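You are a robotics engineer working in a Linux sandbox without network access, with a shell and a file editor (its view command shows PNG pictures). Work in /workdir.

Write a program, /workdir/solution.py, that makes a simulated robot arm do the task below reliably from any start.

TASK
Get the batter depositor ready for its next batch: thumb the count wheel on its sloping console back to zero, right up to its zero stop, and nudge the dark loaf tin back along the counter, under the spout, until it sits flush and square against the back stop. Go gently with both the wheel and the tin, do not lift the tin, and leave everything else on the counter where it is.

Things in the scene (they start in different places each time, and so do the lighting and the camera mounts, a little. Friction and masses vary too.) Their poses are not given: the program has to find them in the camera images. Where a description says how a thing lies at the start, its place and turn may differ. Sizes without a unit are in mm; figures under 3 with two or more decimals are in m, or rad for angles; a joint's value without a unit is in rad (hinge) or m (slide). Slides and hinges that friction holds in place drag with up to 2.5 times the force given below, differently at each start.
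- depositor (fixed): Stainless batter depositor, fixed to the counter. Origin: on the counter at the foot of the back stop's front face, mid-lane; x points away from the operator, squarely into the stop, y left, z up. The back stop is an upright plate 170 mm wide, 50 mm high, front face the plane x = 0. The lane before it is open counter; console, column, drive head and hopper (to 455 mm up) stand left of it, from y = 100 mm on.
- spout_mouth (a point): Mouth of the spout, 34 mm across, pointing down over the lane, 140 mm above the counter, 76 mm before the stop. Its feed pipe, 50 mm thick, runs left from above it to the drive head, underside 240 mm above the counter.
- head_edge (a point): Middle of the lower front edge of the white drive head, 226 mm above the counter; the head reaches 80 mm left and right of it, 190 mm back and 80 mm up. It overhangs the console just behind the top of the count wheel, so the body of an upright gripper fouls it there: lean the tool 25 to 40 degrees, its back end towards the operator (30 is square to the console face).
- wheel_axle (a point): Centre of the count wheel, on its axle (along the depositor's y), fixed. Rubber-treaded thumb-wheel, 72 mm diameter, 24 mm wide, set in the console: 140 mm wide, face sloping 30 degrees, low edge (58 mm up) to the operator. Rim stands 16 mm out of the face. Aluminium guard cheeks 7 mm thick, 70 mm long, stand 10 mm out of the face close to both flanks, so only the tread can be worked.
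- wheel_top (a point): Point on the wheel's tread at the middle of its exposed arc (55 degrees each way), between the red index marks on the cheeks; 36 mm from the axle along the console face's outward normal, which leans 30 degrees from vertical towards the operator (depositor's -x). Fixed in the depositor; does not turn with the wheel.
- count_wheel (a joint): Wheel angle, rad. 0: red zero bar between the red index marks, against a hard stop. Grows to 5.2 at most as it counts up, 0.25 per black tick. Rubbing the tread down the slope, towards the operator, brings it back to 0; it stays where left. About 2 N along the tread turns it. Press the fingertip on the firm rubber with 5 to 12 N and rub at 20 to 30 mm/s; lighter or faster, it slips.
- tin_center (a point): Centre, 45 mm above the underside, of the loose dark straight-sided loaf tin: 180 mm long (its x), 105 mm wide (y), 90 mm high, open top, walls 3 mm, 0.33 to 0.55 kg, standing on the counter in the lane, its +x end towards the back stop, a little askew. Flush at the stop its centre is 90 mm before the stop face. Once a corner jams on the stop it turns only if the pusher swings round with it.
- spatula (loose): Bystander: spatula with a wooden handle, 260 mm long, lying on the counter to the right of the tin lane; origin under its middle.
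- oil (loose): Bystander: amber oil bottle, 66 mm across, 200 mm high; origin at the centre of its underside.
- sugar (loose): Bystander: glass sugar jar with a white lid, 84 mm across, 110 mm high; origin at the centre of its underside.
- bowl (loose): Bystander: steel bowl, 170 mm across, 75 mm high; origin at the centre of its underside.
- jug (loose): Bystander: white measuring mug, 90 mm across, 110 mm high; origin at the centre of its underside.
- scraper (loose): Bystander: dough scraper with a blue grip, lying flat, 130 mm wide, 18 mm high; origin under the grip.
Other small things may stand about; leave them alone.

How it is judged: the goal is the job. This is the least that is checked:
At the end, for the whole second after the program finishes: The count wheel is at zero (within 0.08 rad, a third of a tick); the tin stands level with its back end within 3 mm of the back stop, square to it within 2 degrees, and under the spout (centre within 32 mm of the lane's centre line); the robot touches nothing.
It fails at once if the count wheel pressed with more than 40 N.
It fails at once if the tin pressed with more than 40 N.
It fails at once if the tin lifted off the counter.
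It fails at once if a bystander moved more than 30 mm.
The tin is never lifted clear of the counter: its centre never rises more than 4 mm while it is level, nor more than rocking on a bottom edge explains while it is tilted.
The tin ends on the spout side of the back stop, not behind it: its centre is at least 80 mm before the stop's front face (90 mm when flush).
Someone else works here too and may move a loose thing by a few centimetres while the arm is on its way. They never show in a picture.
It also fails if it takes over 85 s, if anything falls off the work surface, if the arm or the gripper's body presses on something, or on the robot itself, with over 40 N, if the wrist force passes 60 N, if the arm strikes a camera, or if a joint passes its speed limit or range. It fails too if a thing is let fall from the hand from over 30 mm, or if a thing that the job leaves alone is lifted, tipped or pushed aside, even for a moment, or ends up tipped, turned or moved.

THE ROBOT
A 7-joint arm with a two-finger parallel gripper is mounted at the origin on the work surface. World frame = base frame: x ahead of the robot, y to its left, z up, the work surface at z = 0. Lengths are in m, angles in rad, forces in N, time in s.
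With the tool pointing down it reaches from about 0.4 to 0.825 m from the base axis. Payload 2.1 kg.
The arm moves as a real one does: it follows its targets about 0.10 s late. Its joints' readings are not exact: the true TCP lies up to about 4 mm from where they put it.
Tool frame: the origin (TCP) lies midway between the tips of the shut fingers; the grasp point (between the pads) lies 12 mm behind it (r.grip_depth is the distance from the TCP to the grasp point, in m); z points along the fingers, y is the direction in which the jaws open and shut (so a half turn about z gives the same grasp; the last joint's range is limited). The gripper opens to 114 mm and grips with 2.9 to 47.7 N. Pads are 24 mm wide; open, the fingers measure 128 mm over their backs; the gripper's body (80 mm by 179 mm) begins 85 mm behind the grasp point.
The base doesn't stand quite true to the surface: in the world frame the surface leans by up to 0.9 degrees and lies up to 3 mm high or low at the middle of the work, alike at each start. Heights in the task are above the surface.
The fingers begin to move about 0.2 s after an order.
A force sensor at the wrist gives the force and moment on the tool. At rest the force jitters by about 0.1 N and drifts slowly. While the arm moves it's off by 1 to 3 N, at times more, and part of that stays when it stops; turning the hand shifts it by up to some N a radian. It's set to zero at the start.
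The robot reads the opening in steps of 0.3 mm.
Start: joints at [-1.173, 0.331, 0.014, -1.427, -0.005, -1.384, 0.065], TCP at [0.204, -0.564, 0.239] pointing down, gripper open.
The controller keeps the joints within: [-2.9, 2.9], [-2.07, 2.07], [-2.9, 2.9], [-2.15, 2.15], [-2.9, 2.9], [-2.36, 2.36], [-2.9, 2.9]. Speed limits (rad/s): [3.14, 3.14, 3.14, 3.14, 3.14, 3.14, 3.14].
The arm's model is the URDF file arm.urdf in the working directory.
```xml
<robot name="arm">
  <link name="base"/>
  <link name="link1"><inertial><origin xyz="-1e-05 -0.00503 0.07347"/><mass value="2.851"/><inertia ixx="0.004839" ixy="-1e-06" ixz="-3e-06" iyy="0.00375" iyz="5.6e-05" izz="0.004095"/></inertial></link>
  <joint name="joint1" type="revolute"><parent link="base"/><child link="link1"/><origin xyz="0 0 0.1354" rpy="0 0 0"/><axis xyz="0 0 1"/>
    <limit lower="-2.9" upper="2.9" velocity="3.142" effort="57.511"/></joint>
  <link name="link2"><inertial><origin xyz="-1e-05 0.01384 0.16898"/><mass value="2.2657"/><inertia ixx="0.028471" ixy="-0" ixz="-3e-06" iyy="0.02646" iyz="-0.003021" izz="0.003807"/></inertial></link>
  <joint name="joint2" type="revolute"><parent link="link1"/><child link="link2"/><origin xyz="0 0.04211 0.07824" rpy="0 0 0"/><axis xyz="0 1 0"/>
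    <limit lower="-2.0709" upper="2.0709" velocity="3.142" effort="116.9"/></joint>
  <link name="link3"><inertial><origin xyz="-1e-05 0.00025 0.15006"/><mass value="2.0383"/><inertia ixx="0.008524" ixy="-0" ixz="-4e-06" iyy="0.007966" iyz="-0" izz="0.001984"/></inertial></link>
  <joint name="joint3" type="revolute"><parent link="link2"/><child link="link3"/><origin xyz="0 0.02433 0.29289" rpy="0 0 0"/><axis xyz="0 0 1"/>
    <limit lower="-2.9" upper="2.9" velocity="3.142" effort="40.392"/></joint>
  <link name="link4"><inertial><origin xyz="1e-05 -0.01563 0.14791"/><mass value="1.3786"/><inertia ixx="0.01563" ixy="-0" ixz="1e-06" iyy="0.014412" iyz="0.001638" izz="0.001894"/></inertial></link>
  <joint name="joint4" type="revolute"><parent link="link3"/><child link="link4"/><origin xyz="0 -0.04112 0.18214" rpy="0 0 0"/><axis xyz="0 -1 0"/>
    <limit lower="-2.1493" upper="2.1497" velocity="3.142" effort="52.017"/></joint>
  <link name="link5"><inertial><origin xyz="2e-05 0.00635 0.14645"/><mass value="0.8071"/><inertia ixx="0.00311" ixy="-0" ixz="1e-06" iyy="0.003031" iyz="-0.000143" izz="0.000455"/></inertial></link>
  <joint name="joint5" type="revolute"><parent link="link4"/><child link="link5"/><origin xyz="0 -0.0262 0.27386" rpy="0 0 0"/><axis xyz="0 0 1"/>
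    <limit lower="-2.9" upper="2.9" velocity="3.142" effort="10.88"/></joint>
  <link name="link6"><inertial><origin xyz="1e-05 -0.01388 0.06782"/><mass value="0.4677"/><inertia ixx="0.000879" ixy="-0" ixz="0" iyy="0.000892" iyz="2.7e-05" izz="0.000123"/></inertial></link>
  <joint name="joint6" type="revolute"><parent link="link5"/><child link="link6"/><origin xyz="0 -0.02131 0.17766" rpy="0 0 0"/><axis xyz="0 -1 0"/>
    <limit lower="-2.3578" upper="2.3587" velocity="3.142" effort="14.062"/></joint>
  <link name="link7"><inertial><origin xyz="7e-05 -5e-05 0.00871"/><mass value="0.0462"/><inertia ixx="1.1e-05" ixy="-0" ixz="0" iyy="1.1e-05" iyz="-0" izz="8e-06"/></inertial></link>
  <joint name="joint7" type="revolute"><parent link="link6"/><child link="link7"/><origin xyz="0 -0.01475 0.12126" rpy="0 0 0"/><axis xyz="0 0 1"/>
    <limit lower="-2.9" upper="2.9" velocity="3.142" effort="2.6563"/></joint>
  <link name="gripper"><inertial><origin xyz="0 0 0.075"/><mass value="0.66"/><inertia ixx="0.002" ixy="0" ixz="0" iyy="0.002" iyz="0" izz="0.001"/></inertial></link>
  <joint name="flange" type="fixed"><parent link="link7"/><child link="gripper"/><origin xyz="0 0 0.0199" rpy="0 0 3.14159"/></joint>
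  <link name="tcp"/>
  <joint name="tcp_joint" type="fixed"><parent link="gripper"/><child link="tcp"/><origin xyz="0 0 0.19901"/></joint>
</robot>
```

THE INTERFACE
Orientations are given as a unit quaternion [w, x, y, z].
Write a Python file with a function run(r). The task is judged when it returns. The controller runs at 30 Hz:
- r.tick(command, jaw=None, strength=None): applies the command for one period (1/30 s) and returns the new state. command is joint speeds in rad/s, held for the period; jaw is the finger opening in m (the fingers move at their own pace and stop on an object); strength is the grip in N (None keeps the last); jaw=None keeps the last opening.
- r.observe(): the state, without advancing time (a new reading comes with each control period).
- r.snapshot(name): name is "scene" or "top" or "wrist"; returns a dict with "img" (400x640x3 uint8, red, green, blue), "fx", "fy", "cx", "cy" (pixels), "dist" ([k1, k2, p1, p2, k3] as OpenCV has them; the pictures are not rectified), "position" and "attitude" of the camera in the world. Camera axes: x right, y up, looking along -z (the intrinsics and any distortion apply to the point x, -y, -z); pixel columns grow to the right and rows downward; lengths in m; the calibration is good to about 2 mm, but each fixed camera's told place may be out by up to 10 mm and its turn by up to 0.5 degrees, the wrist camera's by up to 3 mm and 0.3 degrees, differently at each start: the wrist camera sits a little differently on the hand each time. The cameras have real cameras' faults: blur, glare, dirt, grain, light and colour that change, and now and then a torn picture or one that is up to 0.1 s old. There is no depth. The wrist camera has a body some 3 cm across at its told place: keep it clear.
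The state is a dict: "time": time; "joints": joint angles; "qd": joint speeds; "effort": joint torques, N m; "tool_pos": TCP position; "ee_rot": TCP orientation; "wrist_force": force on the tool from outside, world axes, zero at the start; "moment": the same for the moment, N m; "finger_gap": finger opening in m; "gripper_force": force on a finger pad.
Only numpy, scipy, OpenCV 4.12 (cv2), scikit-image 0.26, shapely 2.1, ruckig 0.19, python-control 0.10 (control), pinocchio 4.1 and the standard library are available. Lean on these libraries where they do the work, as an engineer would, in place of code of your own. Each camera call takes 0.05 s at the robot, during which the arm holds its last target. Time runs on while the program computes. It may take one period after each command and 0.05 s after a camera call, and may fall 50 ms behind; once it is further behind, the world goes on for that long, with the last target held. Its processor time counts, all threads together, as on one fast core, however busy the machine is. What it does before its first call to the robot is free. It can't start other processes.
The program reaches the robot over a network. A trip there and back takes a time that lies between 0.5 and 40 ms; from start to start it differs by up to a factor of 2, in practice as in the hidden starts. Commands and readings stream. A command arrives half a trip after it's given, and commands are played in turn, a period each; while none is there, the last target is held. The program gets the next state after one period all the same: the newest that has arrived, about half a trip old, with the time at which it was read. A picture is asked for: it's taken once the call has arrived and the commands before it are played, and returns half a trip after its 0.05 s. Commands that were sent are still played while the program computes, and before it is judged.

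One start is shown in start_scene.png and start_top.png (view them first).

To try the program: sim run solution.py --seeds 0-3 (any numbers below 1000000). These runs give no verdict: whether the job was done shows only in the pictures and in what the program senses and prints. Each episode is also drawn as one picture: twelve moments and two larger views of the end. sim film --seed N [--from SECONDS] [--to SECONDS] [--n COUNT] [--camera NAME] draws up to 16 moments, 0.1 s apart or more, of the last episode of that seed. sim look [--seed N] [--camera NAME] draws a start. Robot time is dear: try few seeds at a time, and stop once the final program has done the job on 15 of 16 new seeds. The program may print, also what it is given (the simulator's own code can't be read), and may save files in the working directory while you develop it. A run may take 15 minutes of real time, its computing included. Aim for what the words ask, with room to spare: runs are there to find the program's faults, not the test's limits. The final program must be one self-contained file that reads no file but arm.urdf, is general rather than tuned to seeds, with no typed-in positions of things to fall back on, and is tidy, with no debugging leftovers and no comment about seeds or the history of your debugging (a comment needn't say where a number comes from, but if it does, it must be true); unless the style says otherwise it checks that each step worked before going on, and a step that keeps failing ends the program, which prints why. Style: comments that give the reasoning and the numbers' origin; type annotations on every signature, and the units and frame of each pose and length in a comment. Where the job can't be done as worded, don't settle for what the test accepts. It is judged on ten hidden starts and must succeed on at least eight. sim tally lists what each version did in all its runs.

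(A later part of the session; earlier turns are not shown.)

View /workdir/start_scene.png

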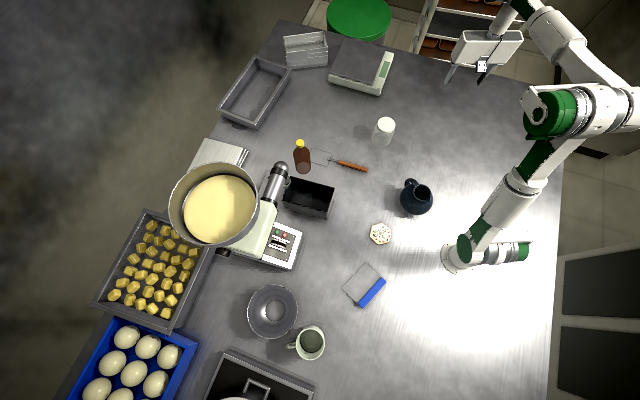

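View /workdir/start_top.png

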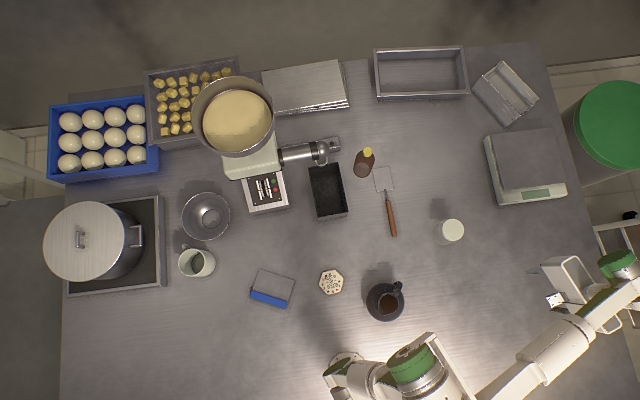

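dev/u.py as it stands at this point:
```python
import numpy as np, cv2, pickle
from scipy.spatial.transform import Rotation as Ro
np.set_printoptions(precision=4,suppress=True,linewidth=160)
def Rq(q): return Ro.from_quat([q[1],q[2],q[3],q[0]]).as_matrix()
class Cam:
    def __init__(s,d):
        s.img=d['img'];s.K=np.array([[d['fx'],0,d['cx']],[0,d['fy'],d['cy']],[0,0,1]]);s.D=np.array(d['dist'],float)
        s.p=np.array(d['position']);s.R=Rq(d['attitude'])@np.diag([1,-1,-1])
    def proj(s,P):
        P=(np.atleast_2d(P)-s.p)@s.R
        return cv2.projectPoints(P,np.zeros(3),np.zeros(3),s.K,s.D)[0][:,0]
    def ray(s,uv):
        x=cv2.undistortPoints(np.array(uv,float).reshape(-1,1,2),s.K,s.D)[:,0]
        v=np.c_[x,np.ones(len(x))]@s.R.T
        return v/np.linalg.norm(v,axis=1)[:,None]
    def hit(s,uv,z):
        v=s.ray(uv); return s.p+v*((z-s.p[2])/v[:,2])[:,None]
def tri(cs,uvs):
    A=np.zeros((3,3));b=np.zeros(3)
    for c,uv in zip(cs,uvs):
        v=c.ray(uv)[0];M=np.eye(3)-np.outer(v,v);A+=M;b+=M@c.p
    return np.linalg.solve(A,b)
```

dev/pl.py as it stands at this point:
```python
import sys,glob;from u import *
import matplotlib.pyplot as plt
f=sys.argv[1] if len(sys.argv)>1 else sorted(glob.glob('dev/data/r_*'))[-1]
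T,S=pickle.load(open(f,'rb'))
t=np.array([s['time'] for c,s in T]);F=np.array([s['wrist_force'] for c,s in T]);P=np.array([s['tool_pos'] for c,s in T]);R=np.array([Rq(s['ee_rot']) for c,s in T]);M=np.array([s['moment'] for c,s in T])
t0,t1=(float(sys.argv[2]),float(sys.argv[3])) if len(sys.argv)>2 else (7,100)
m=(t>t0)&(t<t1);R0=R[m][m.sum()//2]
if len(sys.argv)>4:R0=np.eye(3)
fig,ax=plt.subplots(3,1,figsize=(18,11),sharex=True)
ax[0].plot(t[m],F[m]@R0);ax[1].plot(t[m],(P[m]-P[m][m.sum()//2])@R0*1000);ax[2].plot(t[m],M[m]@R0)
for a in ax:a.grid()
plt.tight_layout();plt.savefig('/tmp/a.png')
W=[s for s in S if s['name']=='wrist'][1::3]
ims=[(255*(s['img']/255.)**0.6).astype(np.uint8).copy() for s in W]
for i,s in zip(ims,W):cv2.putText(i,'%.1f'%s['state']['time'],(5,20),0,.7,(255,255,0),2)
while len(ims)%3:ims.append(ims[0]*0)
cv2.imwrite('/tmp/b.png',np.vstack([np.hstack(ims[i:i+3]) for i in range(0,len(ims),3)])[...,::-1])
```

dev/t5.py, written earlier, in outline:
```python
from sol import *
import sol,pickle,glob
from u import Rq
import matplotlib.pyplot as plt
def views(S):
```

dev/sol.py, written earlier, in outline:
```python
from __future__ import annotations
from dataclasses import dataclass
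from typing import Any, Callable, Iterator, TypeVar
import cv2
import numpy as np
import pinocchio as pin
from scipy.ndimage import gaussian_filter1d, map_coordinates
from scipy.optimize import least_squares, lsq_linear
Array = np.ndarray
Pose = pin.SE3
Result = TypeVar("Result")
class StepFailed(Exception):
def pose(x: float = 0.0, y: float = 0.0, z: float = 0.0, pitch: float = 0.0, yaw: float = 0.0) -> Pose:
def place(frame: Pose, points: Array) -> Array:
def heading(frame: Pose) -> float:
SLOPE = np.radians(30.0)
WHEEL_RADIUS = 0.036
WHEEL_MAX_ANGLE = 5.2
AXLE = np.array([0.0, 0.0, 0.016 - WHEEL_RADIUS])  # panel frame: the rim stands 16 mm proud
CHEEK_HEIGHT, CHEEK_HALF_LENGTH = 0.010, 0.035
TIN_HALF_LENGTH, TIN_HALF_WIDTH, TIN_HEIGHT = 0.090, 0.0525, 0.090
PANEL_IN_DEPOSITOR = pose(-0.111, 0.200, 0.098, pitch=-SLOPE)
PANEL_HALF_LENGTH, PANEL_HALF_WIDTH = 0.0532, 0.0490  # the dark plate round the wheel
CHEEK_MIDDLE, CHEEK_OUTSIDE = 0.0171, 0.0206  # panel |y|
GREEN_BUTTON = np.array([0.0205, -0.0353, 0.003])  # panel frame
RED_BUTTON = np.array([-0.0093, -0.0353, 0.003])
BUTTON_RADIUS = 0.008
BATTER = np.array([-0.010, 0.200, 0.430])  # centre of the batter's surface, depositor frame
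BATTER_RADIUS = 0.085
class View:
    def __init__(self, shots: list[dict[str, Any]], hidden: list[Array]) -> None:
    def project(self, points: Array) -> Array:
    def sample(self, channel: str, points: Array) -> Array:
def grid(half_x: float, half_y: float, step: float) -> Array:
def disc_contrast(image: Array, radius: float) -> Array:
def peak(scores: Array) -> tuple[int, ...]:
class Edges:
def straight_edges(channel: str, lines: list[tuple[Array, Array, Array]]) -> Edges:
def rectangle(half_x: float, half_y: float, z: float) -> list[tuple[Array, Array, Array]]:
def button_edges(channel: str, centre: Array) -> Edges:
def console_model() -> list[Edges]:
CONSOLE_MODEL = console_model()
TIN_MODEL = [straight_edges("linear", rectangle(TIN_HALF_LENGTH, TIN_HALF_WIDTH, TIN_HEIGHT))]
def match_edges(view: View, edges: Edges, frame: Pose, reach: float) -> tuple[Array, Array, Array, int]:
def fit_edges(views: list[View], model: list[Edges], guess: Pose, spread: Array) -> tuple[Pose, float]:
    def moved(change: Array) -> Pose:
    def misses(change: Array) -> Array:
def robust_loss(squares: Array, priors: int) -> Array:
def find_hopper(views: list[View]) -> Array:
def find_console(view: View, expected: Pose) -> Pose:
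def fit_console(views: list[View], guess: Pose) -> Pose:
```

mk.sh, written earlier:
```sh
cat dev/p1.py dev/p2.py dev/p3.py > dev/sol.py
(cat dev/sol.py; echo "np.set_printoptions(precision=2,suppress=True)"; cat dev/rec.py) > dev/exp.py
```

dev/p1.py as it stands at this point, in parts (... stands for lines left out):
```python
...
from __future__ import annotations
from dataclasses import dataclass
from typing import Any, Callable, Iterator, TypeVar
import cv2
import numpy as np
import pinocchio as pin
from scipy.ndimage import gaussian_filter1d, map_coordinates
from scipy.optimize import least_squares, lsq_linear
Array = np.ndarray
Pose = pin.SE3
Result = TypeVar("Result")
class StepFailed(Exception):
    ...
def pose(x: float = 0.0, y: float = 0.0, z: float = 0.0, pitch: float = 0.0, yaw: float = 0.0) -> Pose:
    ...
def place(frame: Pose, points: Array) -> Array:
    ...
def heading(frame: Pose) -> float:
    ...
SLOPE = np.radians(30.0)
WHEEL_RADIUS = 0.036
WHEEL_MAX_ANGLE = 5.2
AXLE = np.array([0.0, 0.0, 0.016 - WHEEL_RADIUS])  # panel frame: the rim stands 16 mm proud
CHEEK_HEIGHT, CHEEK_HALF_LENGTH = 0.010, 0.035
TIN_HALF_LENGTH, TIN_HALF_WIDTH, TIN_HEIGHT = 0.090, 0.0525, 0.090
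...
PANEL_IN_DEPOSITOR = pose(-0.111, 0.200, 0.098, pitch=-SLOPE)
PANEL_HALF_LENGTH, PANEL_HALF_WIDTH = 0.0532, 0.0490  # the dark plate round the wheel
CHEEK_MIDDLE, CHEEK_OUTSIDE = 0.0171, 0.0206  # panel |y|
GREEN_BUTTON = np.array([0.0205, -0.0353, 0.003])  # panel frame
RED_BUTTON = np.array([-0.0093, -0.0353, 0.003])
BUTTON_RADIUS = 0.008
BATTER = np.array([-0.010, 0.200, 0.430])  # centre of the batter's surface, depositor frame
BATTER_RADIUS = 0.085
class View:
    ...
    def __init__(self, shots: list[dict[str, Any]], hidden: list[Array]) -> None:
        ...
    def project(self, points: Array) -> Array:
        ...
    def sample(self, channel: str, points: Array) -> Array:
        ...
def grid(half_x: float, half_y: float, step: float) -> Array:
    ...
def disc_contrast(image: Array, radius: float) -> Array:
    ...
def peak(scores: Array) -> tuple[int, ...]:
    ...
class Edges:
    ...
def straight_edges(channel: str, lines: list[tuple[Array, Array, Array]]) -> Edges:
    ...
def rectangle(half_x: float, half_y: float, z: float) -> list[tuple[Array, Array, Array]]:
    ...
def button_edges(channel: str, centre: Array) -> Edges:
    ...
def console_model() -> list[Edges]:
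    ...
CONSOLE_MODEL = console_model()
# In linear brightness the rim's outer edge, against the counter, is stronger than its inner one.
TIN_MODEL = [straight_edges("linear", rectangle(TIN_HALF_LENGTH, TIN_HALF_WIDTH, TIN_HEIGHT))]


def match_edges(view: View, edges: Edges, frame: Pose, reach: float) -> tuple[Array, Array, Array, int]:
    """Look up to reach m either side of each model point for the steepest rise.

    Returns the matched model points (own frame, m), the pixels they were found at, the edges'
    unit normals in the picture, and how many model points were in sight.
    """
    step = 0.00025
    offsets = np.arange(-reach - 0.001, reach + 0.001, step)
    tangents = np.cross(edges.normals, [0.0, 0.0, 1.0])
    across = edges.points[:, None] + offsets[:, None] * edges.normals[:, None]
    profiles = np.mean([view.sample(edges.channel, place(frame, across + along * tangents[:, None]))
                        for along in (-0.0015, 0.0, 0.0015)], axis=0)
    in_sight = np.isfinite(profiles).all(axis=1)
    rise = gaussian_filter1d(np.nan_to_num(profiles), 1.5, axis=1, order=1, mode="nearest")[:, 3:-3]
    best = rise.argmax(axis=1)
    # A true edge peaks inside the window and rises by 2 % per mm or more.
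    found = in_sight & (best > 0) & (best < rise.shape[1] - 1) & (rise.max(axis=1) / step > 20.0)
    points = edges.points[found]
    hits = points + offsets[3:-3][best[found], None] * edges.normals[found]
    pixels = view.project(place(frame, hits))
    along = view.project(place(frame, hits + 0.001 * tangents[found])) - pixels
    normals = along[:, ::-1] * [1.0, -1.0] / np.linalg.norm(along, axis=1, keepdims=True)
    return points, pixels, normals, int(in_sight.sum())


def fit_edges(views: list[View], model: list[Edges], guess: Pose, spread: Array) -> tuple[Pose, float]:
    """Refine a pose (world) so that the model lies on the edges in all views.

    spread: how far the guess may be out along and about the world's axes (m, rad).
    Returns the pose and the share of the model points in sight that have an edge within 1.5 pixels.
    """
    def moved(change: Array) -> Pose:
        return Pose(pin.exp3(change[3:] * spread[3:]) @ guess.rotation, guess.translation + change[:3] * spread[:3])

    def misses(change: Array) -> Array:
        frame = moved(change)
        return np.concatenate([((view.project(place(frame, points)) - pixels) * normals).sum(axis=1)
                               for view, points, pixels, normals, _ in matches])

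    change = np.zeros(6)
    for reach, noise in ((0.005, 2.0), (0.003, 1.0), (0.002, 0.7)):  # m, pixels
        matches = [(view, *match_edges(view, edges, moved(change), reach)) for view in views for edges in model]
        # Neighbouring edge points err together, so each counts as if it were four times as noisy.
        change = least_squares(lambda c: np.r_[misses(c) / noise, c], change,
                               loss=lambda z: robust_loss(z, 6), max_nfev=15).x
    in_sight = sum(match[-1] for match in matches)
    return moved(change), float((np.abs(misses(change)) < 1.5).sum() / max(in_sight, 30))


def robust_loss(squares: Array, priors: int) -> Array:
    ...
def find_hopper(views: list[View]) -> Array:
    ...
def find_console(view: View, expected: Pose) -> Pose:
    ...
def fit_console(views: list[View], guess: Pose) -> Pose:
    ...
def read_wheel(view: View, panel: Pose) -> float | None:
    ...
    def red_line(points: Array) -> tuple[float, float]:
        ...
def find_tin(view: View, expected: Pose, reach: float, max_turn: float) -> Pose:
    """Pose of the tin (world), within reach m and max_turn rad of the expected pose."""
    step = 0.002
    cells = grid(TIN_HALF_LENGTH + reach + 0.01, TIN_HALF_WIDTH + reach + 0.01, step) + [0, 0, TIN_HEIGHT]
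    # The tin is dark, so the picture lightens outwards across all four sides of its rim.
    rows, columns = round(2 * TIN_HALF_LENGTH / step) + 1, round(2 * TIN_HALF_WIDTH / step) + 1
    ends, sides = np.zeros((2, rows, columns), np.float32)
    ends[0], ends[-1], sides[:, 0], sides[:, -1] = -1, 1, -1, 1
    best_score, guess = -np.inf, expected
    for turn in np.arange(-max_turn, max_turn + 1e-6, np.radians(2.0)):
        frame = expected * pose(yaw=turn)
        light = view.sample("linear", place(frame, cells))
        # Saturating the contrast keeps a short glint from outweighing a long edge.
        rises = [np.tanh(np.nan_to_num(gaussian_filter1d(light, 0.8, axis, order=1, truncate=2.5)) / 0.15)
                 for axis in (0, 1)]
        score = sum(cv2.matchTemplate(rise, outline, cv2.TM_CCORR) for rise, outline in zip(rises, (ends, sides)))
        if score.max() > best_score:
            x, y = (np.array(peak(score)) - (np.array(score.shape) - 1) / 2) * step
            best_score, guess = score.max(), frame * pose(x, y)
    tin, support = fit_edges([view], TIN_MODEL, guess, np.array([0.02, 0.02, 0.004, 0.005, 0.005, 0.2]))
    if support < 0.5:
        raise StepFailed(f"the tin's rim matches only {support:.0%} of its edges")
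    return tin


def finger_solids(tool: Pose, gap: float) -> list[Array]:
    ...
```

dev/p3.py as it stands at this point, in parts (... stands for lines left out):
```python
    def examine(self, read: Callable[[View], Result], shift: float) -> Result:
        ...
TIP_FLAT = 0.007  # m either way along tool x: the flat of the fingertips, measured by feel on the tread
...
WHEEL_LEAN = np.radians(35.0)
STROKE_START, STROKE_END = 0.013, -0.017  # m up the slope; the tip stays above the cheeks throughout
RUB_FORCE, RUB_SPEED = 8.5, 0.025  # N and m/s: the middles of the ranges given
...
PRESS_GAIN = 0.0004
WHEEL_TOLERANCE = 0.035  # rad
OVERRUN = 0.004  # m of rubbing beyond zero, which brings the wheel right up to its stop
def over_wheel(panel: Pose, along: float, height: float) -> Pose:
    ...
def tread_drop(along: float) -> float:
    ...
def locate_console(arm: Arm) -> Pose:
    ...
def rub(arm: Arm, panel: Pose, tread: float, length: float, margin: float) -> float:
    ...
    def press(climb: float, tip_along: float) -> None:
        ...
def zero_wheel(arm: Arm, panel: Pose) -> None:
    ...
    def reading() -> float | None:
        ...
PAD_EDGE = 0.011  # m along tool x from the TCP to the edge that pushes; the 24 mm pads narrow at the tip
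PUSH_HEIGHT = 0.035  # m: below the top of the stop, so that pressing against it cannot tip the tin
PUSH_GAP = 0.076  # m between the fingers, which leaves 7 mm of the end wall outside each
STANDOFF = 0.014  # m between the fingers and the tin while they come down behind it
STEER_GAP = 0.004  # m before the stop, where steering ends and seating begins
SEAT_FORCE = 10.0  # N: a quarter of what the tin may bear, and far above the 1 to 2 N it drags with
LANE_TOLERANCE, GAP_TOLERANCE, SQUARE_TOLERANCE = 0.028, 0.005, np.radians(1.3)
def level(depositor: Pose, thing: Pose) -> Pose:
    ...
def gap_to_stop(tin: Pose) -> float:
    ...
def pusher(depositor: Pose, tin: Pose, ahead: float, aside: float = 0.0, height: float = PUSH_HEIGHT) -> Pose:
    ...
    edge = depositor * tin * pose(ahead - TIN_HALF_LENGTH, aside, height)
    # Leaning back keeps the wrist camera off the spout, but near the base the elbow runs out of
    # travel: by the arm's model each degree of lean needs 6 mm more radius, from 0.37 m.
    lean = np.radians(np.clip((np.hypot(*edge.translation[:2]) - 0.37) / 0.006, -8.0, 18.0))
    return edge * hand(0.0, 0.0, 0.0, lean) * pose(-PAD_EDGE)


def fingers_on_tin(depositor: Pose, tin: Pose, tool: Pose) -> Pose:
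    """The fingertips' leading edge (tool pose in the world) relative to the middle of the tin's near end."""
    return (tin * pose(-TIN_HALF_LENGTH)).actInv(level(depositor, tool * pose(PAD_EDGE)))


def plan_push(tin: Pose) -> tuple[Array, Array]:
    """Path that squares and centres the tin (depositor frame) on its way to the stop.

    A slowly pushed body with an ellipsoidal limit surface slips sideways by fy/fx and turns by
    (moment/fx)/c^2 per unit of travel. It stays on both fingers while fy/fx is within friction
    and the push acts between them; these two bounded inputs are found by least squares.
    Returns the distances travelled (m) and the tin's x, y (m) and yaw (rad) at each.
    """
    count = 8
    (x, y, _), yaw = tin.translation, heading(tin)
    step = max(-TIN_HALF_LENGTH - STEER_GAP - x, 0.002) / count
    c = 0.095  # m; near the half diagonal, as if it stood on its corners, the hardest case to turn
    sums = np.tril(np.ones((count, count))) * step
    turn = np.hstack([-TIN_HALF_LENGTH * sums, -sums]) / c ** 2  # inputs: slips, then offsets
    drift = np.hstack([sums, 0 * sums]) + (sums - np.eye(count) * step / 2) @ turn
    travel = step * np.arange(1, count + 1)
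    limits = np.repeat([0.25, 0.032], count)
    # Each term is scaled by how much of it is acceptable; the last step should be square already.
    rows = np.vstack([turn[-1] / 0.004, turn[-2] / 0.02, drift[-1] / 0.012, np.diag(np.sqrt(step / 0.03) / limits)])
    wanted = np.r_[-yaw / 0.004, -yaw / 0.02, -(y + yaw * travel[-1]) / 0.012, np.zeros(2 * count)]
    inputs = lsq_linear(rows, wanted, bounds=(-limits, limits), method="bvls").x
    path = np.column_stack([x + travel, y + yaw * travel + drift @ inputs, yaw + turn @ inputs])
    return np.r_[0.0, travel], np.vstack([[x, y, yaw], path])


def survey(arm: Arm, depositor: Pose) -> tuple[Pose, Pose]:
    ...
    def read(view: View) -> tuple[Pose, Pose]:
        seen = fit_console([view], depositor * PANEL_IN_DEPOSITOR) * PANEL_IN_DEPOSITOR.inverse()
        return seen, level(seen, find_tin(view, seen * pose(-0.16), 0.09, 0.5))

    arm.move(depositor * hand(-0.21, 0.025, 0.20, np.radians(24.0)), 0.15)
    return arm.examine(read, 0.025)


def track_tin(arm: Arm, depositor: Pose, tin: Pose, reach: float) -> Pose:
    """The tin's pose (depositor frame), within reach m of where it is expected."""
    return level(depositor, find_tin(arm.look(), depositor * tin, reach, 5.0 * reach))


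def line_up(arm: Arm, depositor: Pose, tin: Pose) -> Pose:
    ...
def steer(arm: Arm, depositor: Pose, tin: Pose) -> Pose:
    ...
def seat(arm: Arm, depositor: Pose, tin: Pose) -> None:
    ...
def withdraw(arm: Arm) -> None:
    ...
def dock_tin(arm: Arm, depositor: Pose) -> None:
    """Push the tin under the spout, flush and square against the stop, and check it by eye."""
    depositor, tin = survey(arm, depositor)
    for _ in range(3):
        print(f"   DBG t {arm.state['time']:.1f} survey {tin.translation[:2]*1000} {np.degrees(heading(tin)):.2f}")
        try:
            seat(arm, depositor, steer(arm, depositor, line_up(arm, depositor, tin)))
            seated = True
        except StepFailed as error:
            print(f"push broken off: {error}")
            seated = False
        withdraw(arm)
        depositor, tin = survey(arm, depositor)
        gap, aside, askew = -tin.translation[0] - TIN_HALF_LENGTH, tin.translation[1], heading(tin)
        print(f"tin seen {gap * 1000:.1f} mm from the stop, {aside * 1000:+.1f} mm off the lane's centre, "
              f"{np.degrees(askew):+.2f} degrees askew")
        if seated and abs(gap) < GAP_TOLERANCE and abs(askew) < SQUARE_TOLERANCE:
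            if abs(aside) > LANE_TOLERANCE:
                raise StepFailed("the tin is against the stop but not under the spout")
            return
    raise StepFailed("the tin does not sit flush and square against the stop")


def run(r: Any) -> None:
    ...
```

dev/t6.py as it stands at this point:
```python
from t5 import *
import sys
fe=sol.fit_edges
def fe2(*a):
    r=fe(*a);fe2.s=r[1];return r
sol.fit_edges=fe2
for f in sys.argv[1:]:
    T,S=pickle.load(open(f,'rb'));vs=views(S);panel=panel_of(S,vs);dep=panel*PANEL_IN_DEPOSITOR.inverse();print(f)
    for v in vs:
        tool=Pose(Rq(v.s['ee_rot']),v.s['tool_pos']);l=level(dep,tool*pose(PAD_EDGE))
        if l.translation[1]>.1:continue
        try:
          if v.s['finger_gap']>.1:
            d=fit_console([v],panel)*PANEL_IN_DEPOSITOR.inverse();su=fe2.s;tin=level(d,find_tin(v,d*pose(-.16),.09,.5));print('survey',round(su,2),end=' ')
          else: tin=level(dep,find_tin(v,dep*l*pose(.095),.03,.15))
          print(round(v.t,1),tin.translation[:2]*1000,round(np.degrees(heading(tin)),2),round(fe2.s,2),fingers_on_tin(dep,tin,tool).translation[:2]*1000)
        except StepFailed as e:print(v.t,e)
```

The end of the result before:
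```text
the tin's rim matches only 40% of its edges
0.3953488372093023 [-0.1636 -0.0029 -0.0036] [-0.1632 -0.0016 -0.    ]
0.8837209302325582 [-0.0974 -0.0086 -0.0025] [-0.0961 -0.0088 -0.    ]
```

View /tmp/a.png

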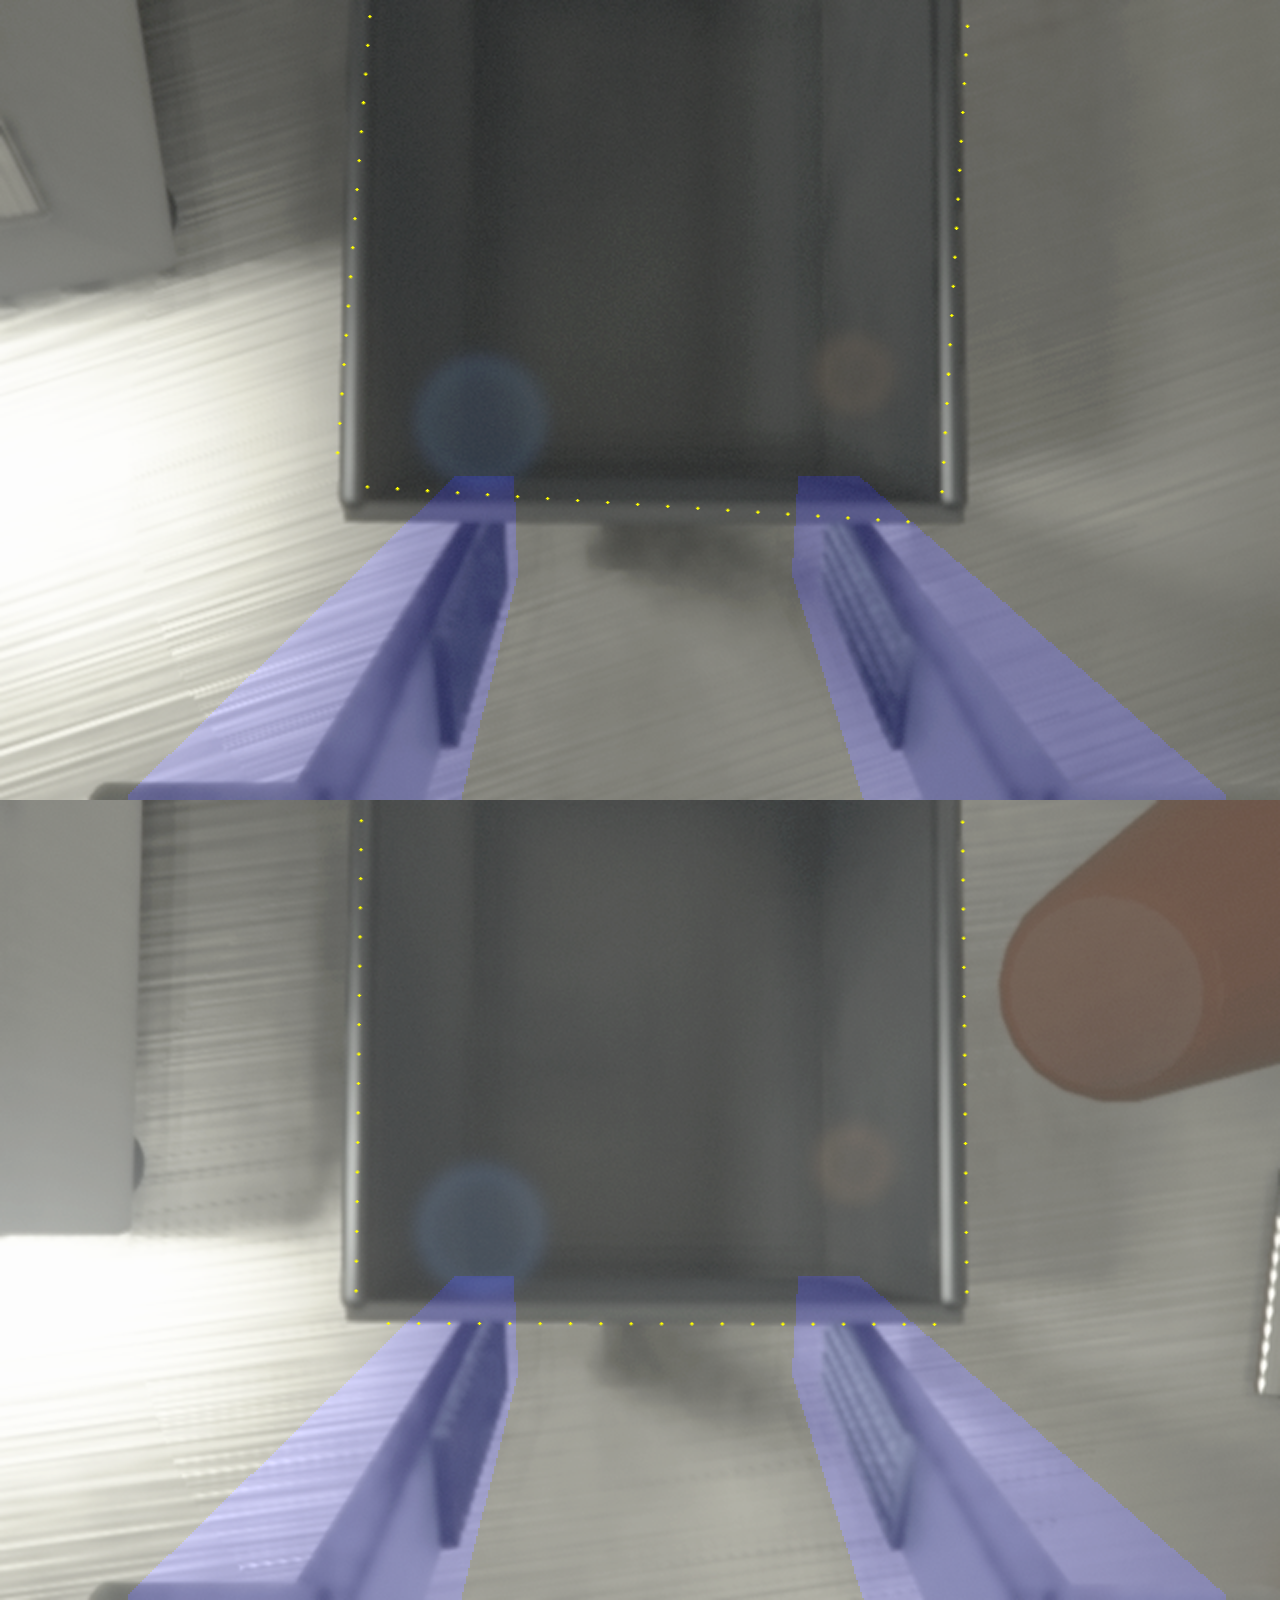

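```bash
cd /workdir; python - <<'E'
def rep(s,a,b):
    assert s.count(a)==1,(a,s.count(a));return s.replace(a,b)
s=open('dev/p1.py').read()
s=rep(s,'''        if score.max() > best_score:
            x, y = (np.array(peak(score)) - (np.array(score.shape) - 1) / 2) * step
            best_score, guess = score.max(), frame * pose(x, y)
''','''        shifts = (np.moveaxis(np.indices(score.shape), 0, -1) - (np.array(score.shape) - 1) / 2) * step
        # Between nearly equal matches, favour the one where the tin is expected.
        score *= 1.0 - 0.1 * np.minimum(np.linalg.norm(shifts, axis=-1) / 0.01 + abs(turn) / 0.08, 1.0)
        if score.max() > best_score:
            best_score, guess = score.max(), frame * pose(*shifts[peak(score)])
''')
s=rep(s,"= -1, 1, -1, 1\n","= -1.7, 1.7, -1.0, 1.0  # short ends count for more\n")
s=rep(s,"    for turn in np.arange(-max_turn, max_turn + 1e-6, np.radians(2.0)):","    for turn in np.linspace(-max_turn, max_turn, 2 * round(max_turn / 0.035) + 1):")
s=rep(s,'''    normals = along[:, ::-1] * [1.0, -1.0] / np.linalg.norm(along, axis=1, keepdims=True)
''','''    normals = along[:, ::-1] * [1.0, -1.0] / (along ** 2).sum(axis=1, keepdims=True)
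''')
s=rep(s,'''the edges'
    unit normals in the picture, and how''','''the edges'
    normals in the picture (mm per pixel), and how''')
s=rep(s,"((0.005, 2.0), (0.003, 1.0), (0.002, 0.7)):  # m, pixels","((0.005, 1.5), (0.003, 0.8), (0.002, 0.5)):  # m, mm")
s=rep(s,"within 1.5 pixels","within 1.3 mm");s=rep(s,"< 1.5).sum()","< 1.3).sum()")
open('dev/p1.py','w').write(s)

s=open('dev/p3.py').read()
a=s.index("def track_tin");b=s.index("def seat")
s=s[:a]+'''def check_tin(arm: Arm, depositor: Pose, tin: Pose) -> None:
    """Fail if the wrist camera shows the tin anywhere but where it should be (depositor frame).

    Someone may have moved it. From close by, highlights on the rim spoil a fit by a few mm
    and degrees, and glare may hide it, so only a clear sighting elsewhere counts.
    """
    try:
        seen = level(depositor, find_tin(arm.look(), depositor * tin, 0.05, 0.28))
    except StepFailed as error:
        print(f"   DBG unseen {error}")
        return
    end = pose(-TIN_HALF_LENGTH)
    error = (tin * end).actInv(seen * end)
    print(f"   DBG t {arm.state['time']:.1f} check {error.translation[:2]*1000} {np.degrees(heading(error)):.2f}")
    if np.linalg.norm(error.translation) > 0.009 or abs(heading(error)) > 0.09:
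        raise StepFailed("the tin is not where it should be")


def line_up(arm: Arm, depositor: Pose, tin: Pose) -> None:
    """Bring the open fingers down behind the tin (depositor frame) and up to it."""
    arm.jaw = PUSH_GAP
    arm.move(pusher(depositor, tin, -STANDOFF, height=TIN_HEIGHT + 0.025))
    check_tin(arm, depositor, tin)
    arm.move(pusher(depositor, tin, -STANDOFF), 0.05, max_force=6.0)
    check_tin(arm, depositor, tin)
    arm.tare()
    arm.move(pusher(depositor, tin, 0.0), 0.015, max_force=SEAT_FORCE)


def steer(arm: Arm, depositor: Pose, tin: Pose) -> Pose:
    """Push the tin to just short of the stop; its poses before and after are in the depositor frame."""
    travel, path = plan_push(tin)
    for share, pace in ease(0.3 + travel[-1] / 0.025):
        x, y, yaw = (np.interp(share * travel[-1], travel, column) for column in path.T)
        tin = pose(x, y, yaw=yaw)
        arm.step(pusher(depositor, tin, 0.0), drift=PERIOD * pace)
        if np.linalg.norm(arm.force) > 0.8 * SEAT_FORCE:
            if gap_to_stop(tin) > 0.008:
                raise StepFailed("the tin is held up short of the stop")
            break
    print(f"   DBG steered {tin.translation[:2]*1000} {np.degrees(heading(tin)):.2f} F {arm.force}")
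    check_tin(arm, depositor, tin)
    return tin


'''+s[b:]
a=s.index("def fingers_on_tin");b=s.index("def plan_push")
s=s[:a]+s[b:]
s=rep(s,"            seat(arm, depositor, steer(arm, depositor, line_up(arm, depositor, tin)))","            line_up(arm, depositor, tin)\n            seat(arm, depositor, steer(arm, depositor, tin))")
open('dev/p3.py','w').write(s)
s=open('dev/t6.py').read()
s=s.replace("fingers_on_tin(dep,tin,tool).translation[:2]*1000","(tin*pose(-.09)).actInv(l).translation[:2]*1000").replace("pose(.095),.03,.15","pose(.09+(.014 if tool.translation[2]>.08 else 0)),.05,.28")
open('dev/t6.py','w').write(s)
E
sh dev/mk.sh;python dev/t6.py dev/data/r_1799218496* dev/data/r_1799218511*; sim run dev/exp.py --seeds 4-7 | grep -v "DBG bar"
```

```text
dev/data/r_1799218496_614.pkl
survey 0.9 23.8 [-170.737    3.231] -9.86 0.95 [61.3449 -7.7207]
25.2 [-170.679     0.1381] -10.08 0.94 [-11.2253   1.2003]
29.2 [-163.3588   -3.0922] -13.93 0.79 [-1.0973 -4.627 ]
30.7 [-140.0961   -6.3051] -6.02 1.0 [-1.2112 -0.4917]
32.1 [-120.6292   -8.4232] -2.45 0.84 [ 2.2214 -0.4489]
33.7 [-97.4664  -8.6593] -0.14 0.88 [ 2.2871 -0.3477]
survey 0.91 41.2 [-88.5368  -4.1993] 0.44 0.8 [-21.6537   5.0942]
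dev/data/r_1799218511_7141.pkl
survey 0.88 29.3 [-199.1022   -2.8092] -7.46 0.77 [88.3312  3.0156]
30.8 [-196.2429   -5.8995] -7.74 0.93 [-12.4417   1.1192]
34.8 [-190.0036   -7.292 ] -7.72 1.0 [-0.2747  0.0386]
36.3 [-165.9972  -10.0896] -4.12 1.0 [0.1158 0.0421]
37.7 [-145.0032  -10.8621] -1.72 1.0 [0.2027 0.1539]
39.3 [-119.5654   -9.8641] -0.25 1.0 [0.1933 0.1171]
40.9 [-94.0677  -8.0151] 0.04 1.0 [0.234  0.1366]
survey 0.87 48.8 [-87.9127  -4.0945] 0.25 0.91 [-23.0101   3.6947]
seed 4: ran (47.0 s, 0.37 s of it while the program computed)
  peaks (forces smoothed over 0.04 s; joint_speed as a share of its limit): {'wrist_N': 10.17, 'joint_speed': 0.57}
  printed:
       DBG panel [0.6  0.22 0.09] [  0.32 -30.09  -2.12]
       DBG t 13.3 tread -1.7
       DBG t 17.4 tread -1.9
       DBG t 21.5 tread -1.9
       DBG t 26.0 tread -1.8
    wheel at -0.003 rad after 4 strokes
       DBG t 28.3 survey [-186.55   -4.  ] -0.51
       DBG t 29.9 check [ 0.16 -1.79] 0.03
       DBG t 32.0 check [ 0.59 -2.11] -0.06
       DBG steered [-94.    -2.35] -0.00 F [-1.01  0.24 -1.01]
       DBG t 37.7 check [ 1.4 -1.9] 0.20
       DBG seat 11.3 0.8 37.6 felt [-179.39   -2.78    0.  ] F [-9.41  0.27  3.7 ]
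    tin seen -1.1 mm from the stop, -2.2 mm off the lane's centre, -0.08 degrees askew
    done: the wheel is at zero and the tin is against the stop
    dev/data/r_1799218846_3909.pkl
seed 5: ran (38.87 s, 0.23 s of it while the program computed)
  peaks (forces smoothed over 0.04 s; joint_speed as a share of its limit): {'wrist_N': 11.13, 'joint_speed': 0.58}
  printed:
       DBG panel [0.64 0.22 0.1 ] [  0.17 -29.96  -4.72]
       DBG t 13.4 tread -3.7
       DBG t 17.7 tread -3.5
    wheel at +0.002 rad after 2 strokes
       DBG t 20.0 survey [-201.25   -4.52] -10.04
       DBG t 21.7 check [ 0.37 -0.65] -0.52
       DBG t 23.8 check [ 0.55 -0.99] -0.44
       DBG steered [-94.    -8.44] -0.00 F [-1.34 -0.4  -1.13]
       DBG t 29.9 check [ 5.76 -0.3 ] -0.19
       DBG seat 9.7 0.3 37.4 felt [-180.34   -9.22    0.  ] F [-9.06  0.17  3.93]
    tin seen -0.4 mm from the stop, -8.3 mm off the lane's centre, -0.05 degrees askew
    done: the wheel is at zero and the tin is against the stop
    dev/data/r_1799218834_2192.pkl
seed 6: ran (41.39 s, 0.26 s of it while the program computed)
  peaks (forces smoothed over 0.04 s; joint_speed as a share of its limit): {'wrist_N': 11.57, 'joint_speed': 0.58}
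  printed:
       DBG panel [0.59 0.14 0.1 ] [  0.11 -30.09  -3.08]
       DBG t 14.2 tread -6.7
       DBG t 18.0 tread -6.7
       DBG t 22.3 tread -6.7
    wheel at +0.000 rad after 3 strokes
       DBG t 24.6 survey [-148.62    1.92] -3.64
       DBG t 26.0 check [ 0.29 -1.26] -0.24
       DBG t 28.1 check [ 0.6  -1.79] -0.18
       DBG steered [-94.    -1.14] -0.00 F [-0.8  -0.07 -0.93]
       DBG t 32.1 check [-0.64 -1.51] 0.09
       DBG seat 13.0 0.4 36.9 felt [-176.4    -1.59    0.  ] F [-9.09  0.51  3.63]
    tin seen -1.5 mm from the stop, -0.4 mm off the lane's centre, +0.17 degrees askew
    done: the wheel is at zero and the tin is against the stop
    dev/data/r_1799218839_5620.pkl
seed 7: ran (47.38 s, 0.22 s of it while the program computed)
  peaks (forces smoothed over 0.04 s; joint_speed as a share of its limit): {'wrist_N': 10.32, 'joint_speed': 0.57}
  printed:
       DBG panel [0.6  0.13 0.1 ] [  0.33 -30.01  -5.47]
       DBG t 14.4 tread -5.7
       DBG t 18.5 tread -5.7
       DBG t 22.6 tread -5.5
       DBG t 26.5 tread -5.7
    wheel at +0.001 rad after 4 strokes
       DBG t 28.9 survey [-187.16    7.64] 7.48
       DBG t 30.5 check [ 0.58 -1.12] -0.13
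       DBG t 32.5 check [ 0.96 -1.33] -0.22
       DBG steered [-94.     8.71] 0.00 F [-0.4   0.05 -1.17]
       DBG t 38.1 check [-0.51 -1.16] 0.30
       DBG seat 12.5 0.1 37.3 felt [-177.26    8.42    0.  ] F [-9.22  0.09  3.36]
    tin seen -0.8 mm from the stop, +9.2 mm off the lane's centre, -0.18 degrees askew
    done: the wheel is at zero and the tin is against the stop
    dev/data/r_1799218851_4810.pkl
seed 4 drawn, picture: /workdir/pics/film_11_4.png
seed 5 drawn, picture: /workdir/pics/film_11_5.png
seed 6 drawn, picture: /workdir/pics/film_11_6.png
seed 7 drawn, picture: /workdir/pics/film_11_7.png
4 run
```

```bash
cd /workdir; cat > dev/fin.py <<'E'
import sys;from u import *
ims=[]
for f in sys.argv[1:]:
    T,S=pickle.load(open(f,'rb'));im=np.median([s['img'] for s in S[-3:]],0)[0:200,130:490]
    im=np.clip(im/np.percentile(im,97),0,1)**0.6*255
    ims.append(cv2.resize(im.astype(np.uint8),None,fx=2.5,fy=2.5,interpolation=cv2.INTER_CUBIC))
if len(ims)%2:ims.append(ims[0]*0)
cv2.imwrite('/tmp/c.png',np.vstack([np.hstack(ims[i:i+2]) for i in range(0,len(ims),2)])[...,::-1])
E
python dev/fin.py dev/data/r_17992188[345]*; python dev/pl.py dev/data/r_1799218851_4810.pkl 30 46 w
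```

View /tmp/c.png

View /tmp/a.png

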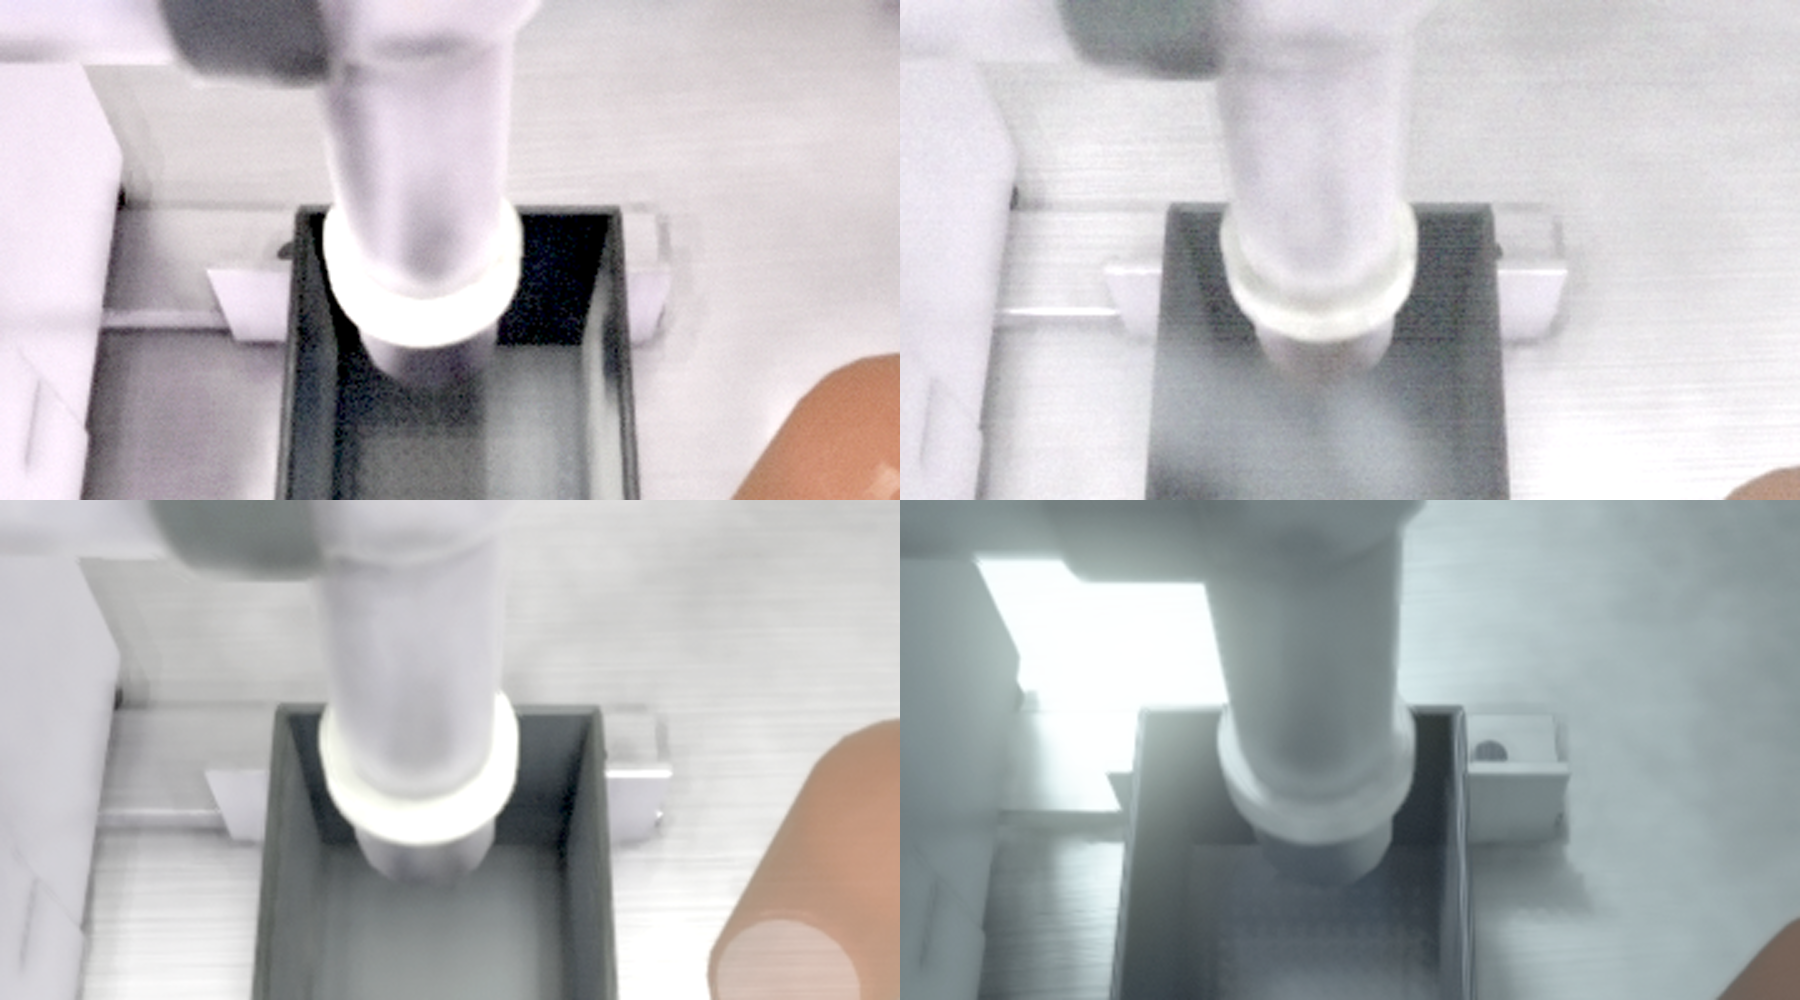

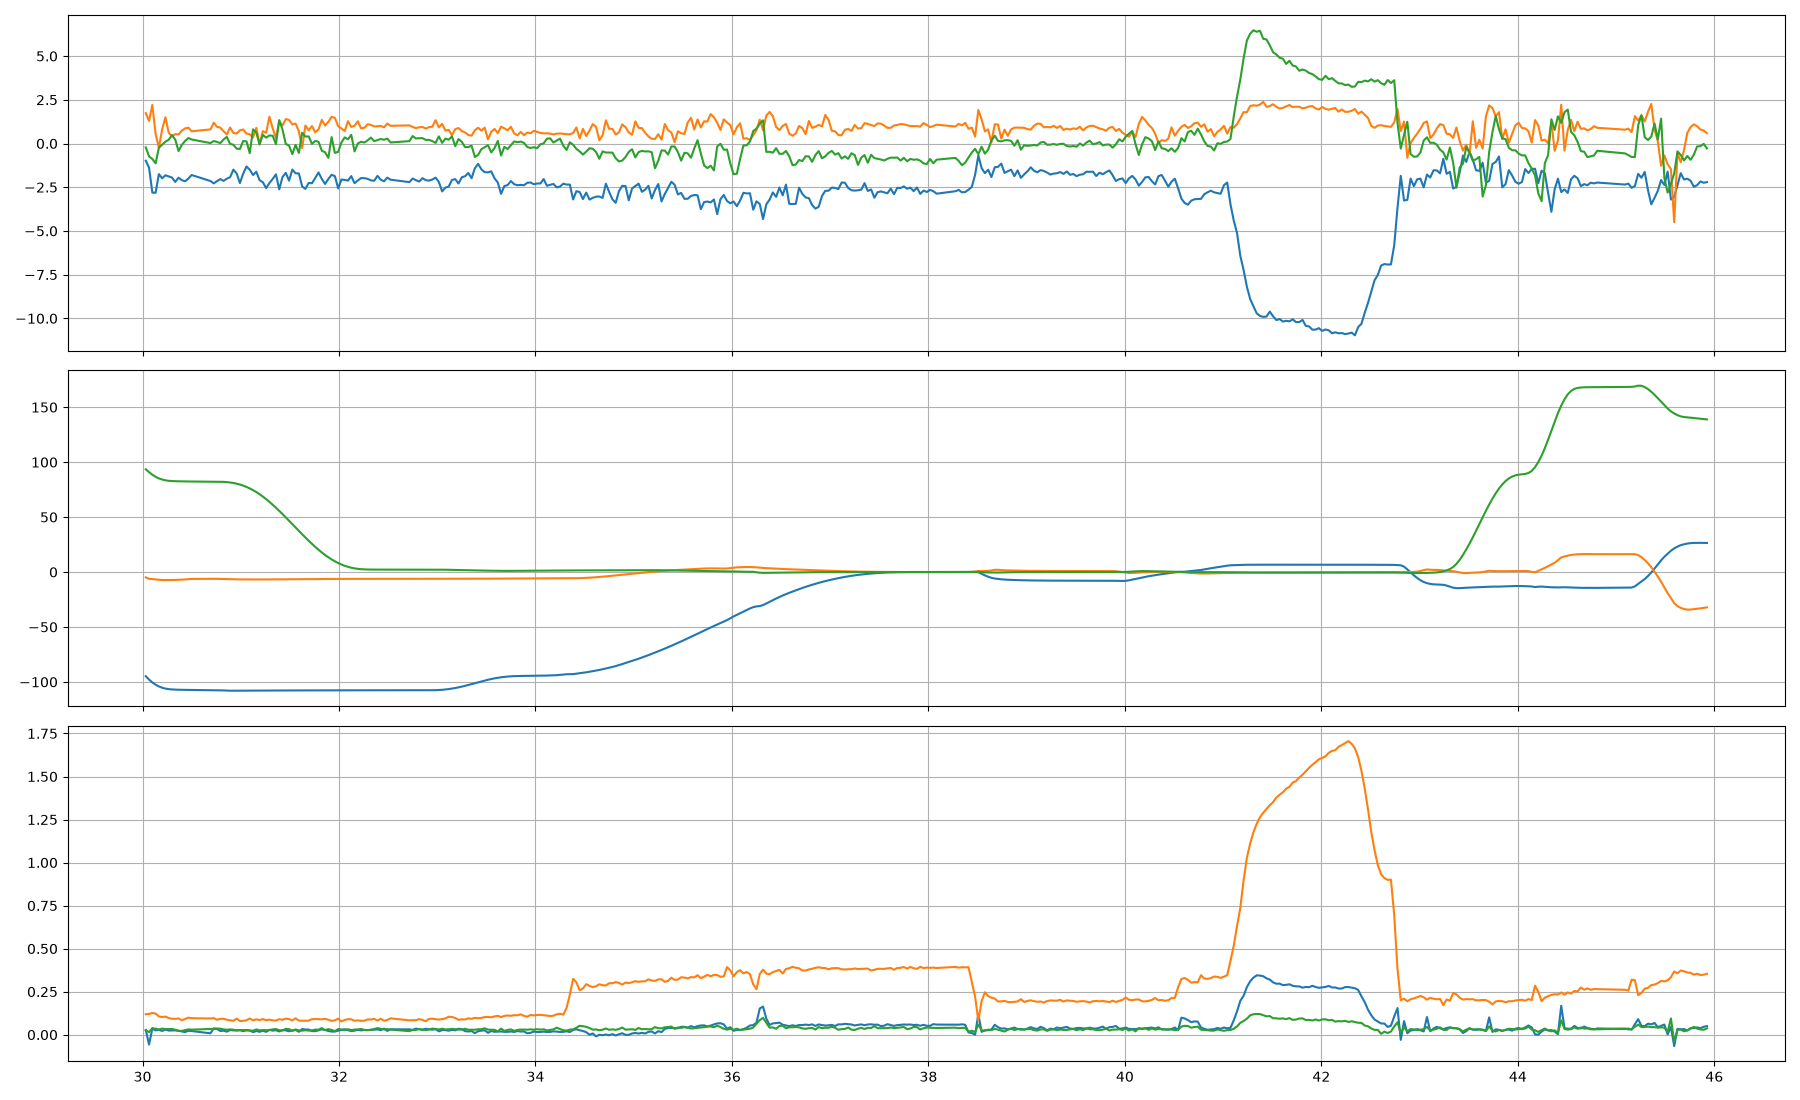

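```bash
cd /workdir; cat > dev/t8.py <<'E'
from t5 import *
import sys
for f in sys.argv[1:]:
    T,S=pickle.load(open(f,'rb'));vs=views(S);panel=panel_of(S,vs);dep=panel*PANEL_IN_DEPOSITOR.inverse()
    top=View(S[:3],[]);out=[]
    p,_=fit_edges([top],CONSOLE_MODEL,find_console(top,panel),np.array([.02,.02,.003,.003,.003,.2]));d=Pose(dep.rotation,dep.translation+p.translation-panel.translation)
    sol.fit_edges,fe=(lambda v,m,g,s:(g,1)),sol.fit_edges
    a=level(d,find_tin(top,d*pose(-.17),.09,.5));sol.fit_edges=fe
    v=[v for v in vs if dep.actInv(v.s['tool_pos'])[1]<.1][0];b=level(dep,find_tin(v,dep*pose(-.16),.09,.5))
    print(f,dep.translation[:2].round(3),(a.translation[:2]*1000).round(),round(np.degrees(heading(a))),(b.translation[:2]*1000).round(),round(np.degrees(heading(b))))
E
python dev/t8.py $(ls dev/data/r_* | tail -6); cat > dev/t9.py <<'E'
from sol import *
np.set_printoptions(precision=1,suppress=True,linewidth=150)
for x in (-.12,-.15,-.18,-.21):
  for y in (0.01,.025,.04):
    print(x,y,np.array([[plan_push(pose(x,y,yaw=np.radians(a)))[1][-1,1]*1000,np.degrees(plan_push(pose(x,y,yaw=np.radians(a)))[1][-1,2])] for a in (-20,-11,0,11,20)]).T.tolist().__repr__()[:0],*np.array([[plan_push(pose(x,y,yaw=np.radians(a)))[1][-1,1]*1000,np.degrees(plan_push(pose(x,y,yaw=np.radians(a)))[1][-1,2])] for a in (-20,-11,0,11,20)]).T)
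E
python dev/t9.py
```

```text
dev/data/r_1799218496_614.pkl [ 0.74  -0.088] [-168.   -2.] -10 [-170.    1.] -10
dev/data/r_1799218511_7141.pkl [ 0.715 -0.08 ] [-197.   -8.] -8 [-197.   -5.] -8
dev/data/r_1799218834_2192.pkl [0.729 0.014] [-200.   -7.] -10 [-200.   -7.] -10
dev/data/r_1799218839_5620.pkl [ 0.692 -0.062] [-146.   -2.] -4 [-147.    1.] -3
dev/data/r_1799218846_3909.pkl [0.705 0.014] [-186.   -6.] 0 [-186.   -5.] 0
dev/data/r_1799218851_4810.pkl [ 0.689 -0.074] [-187.    4.] 8 [-186.    7.] 8
-0.12 0.01  [-3.5  0.5  8.1 19.5 23.5] [-11.  -2.   0.   2.  11.]
-0.12 0.025  [11.5 15.5 20.3 34.5 38.5] [-11.  -2.   0.   2.  11.]
-0.12 0.04  [26.5 30.5 33.4 49.5 53.5] [-11.  -2.   0.   2.  11.]
-0.15 0.01  [-14.1  -0.7   6.5  15.3  34.1] [-0.6 -0.   0.   0.   0.6]
-0.15 0.025  [ 0.9  9.1 16.4 29.2 49.1] [-0.6  0.   0.   0.   0.6]
-0.15 0.04  [15.9 21.  26.6 43.8 64.1] [-0.6  0.   0.   0.   0.6]
-0.18 0.01  [-9.9 -1.9  5.3 12.7 27.5] [-0. -0.  0.  0.  0.]
-0.18 0.025  [ 0.1  6.  13.2 22.7 41.6] [-0.  0.  0.  0.  0.]
-0.18 0.04  [ 8.1 14.  21.3 35.4 56.1] [0. 0. 0. 0. 0.]
-0.21 0.01  [-8.6 -2.6  4.2 11.1 21.8] [-0. -0.  0.  0.  0.]
-0.21 0.025  [-1.9  3.7 10.6 18.9 34.2] [-0.  0.  0.  0.  0.]
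-0.21 0.04  [ 4.5 10.1 17.  28.9 47.9] [0. 0. 0. 0. 0.]
```

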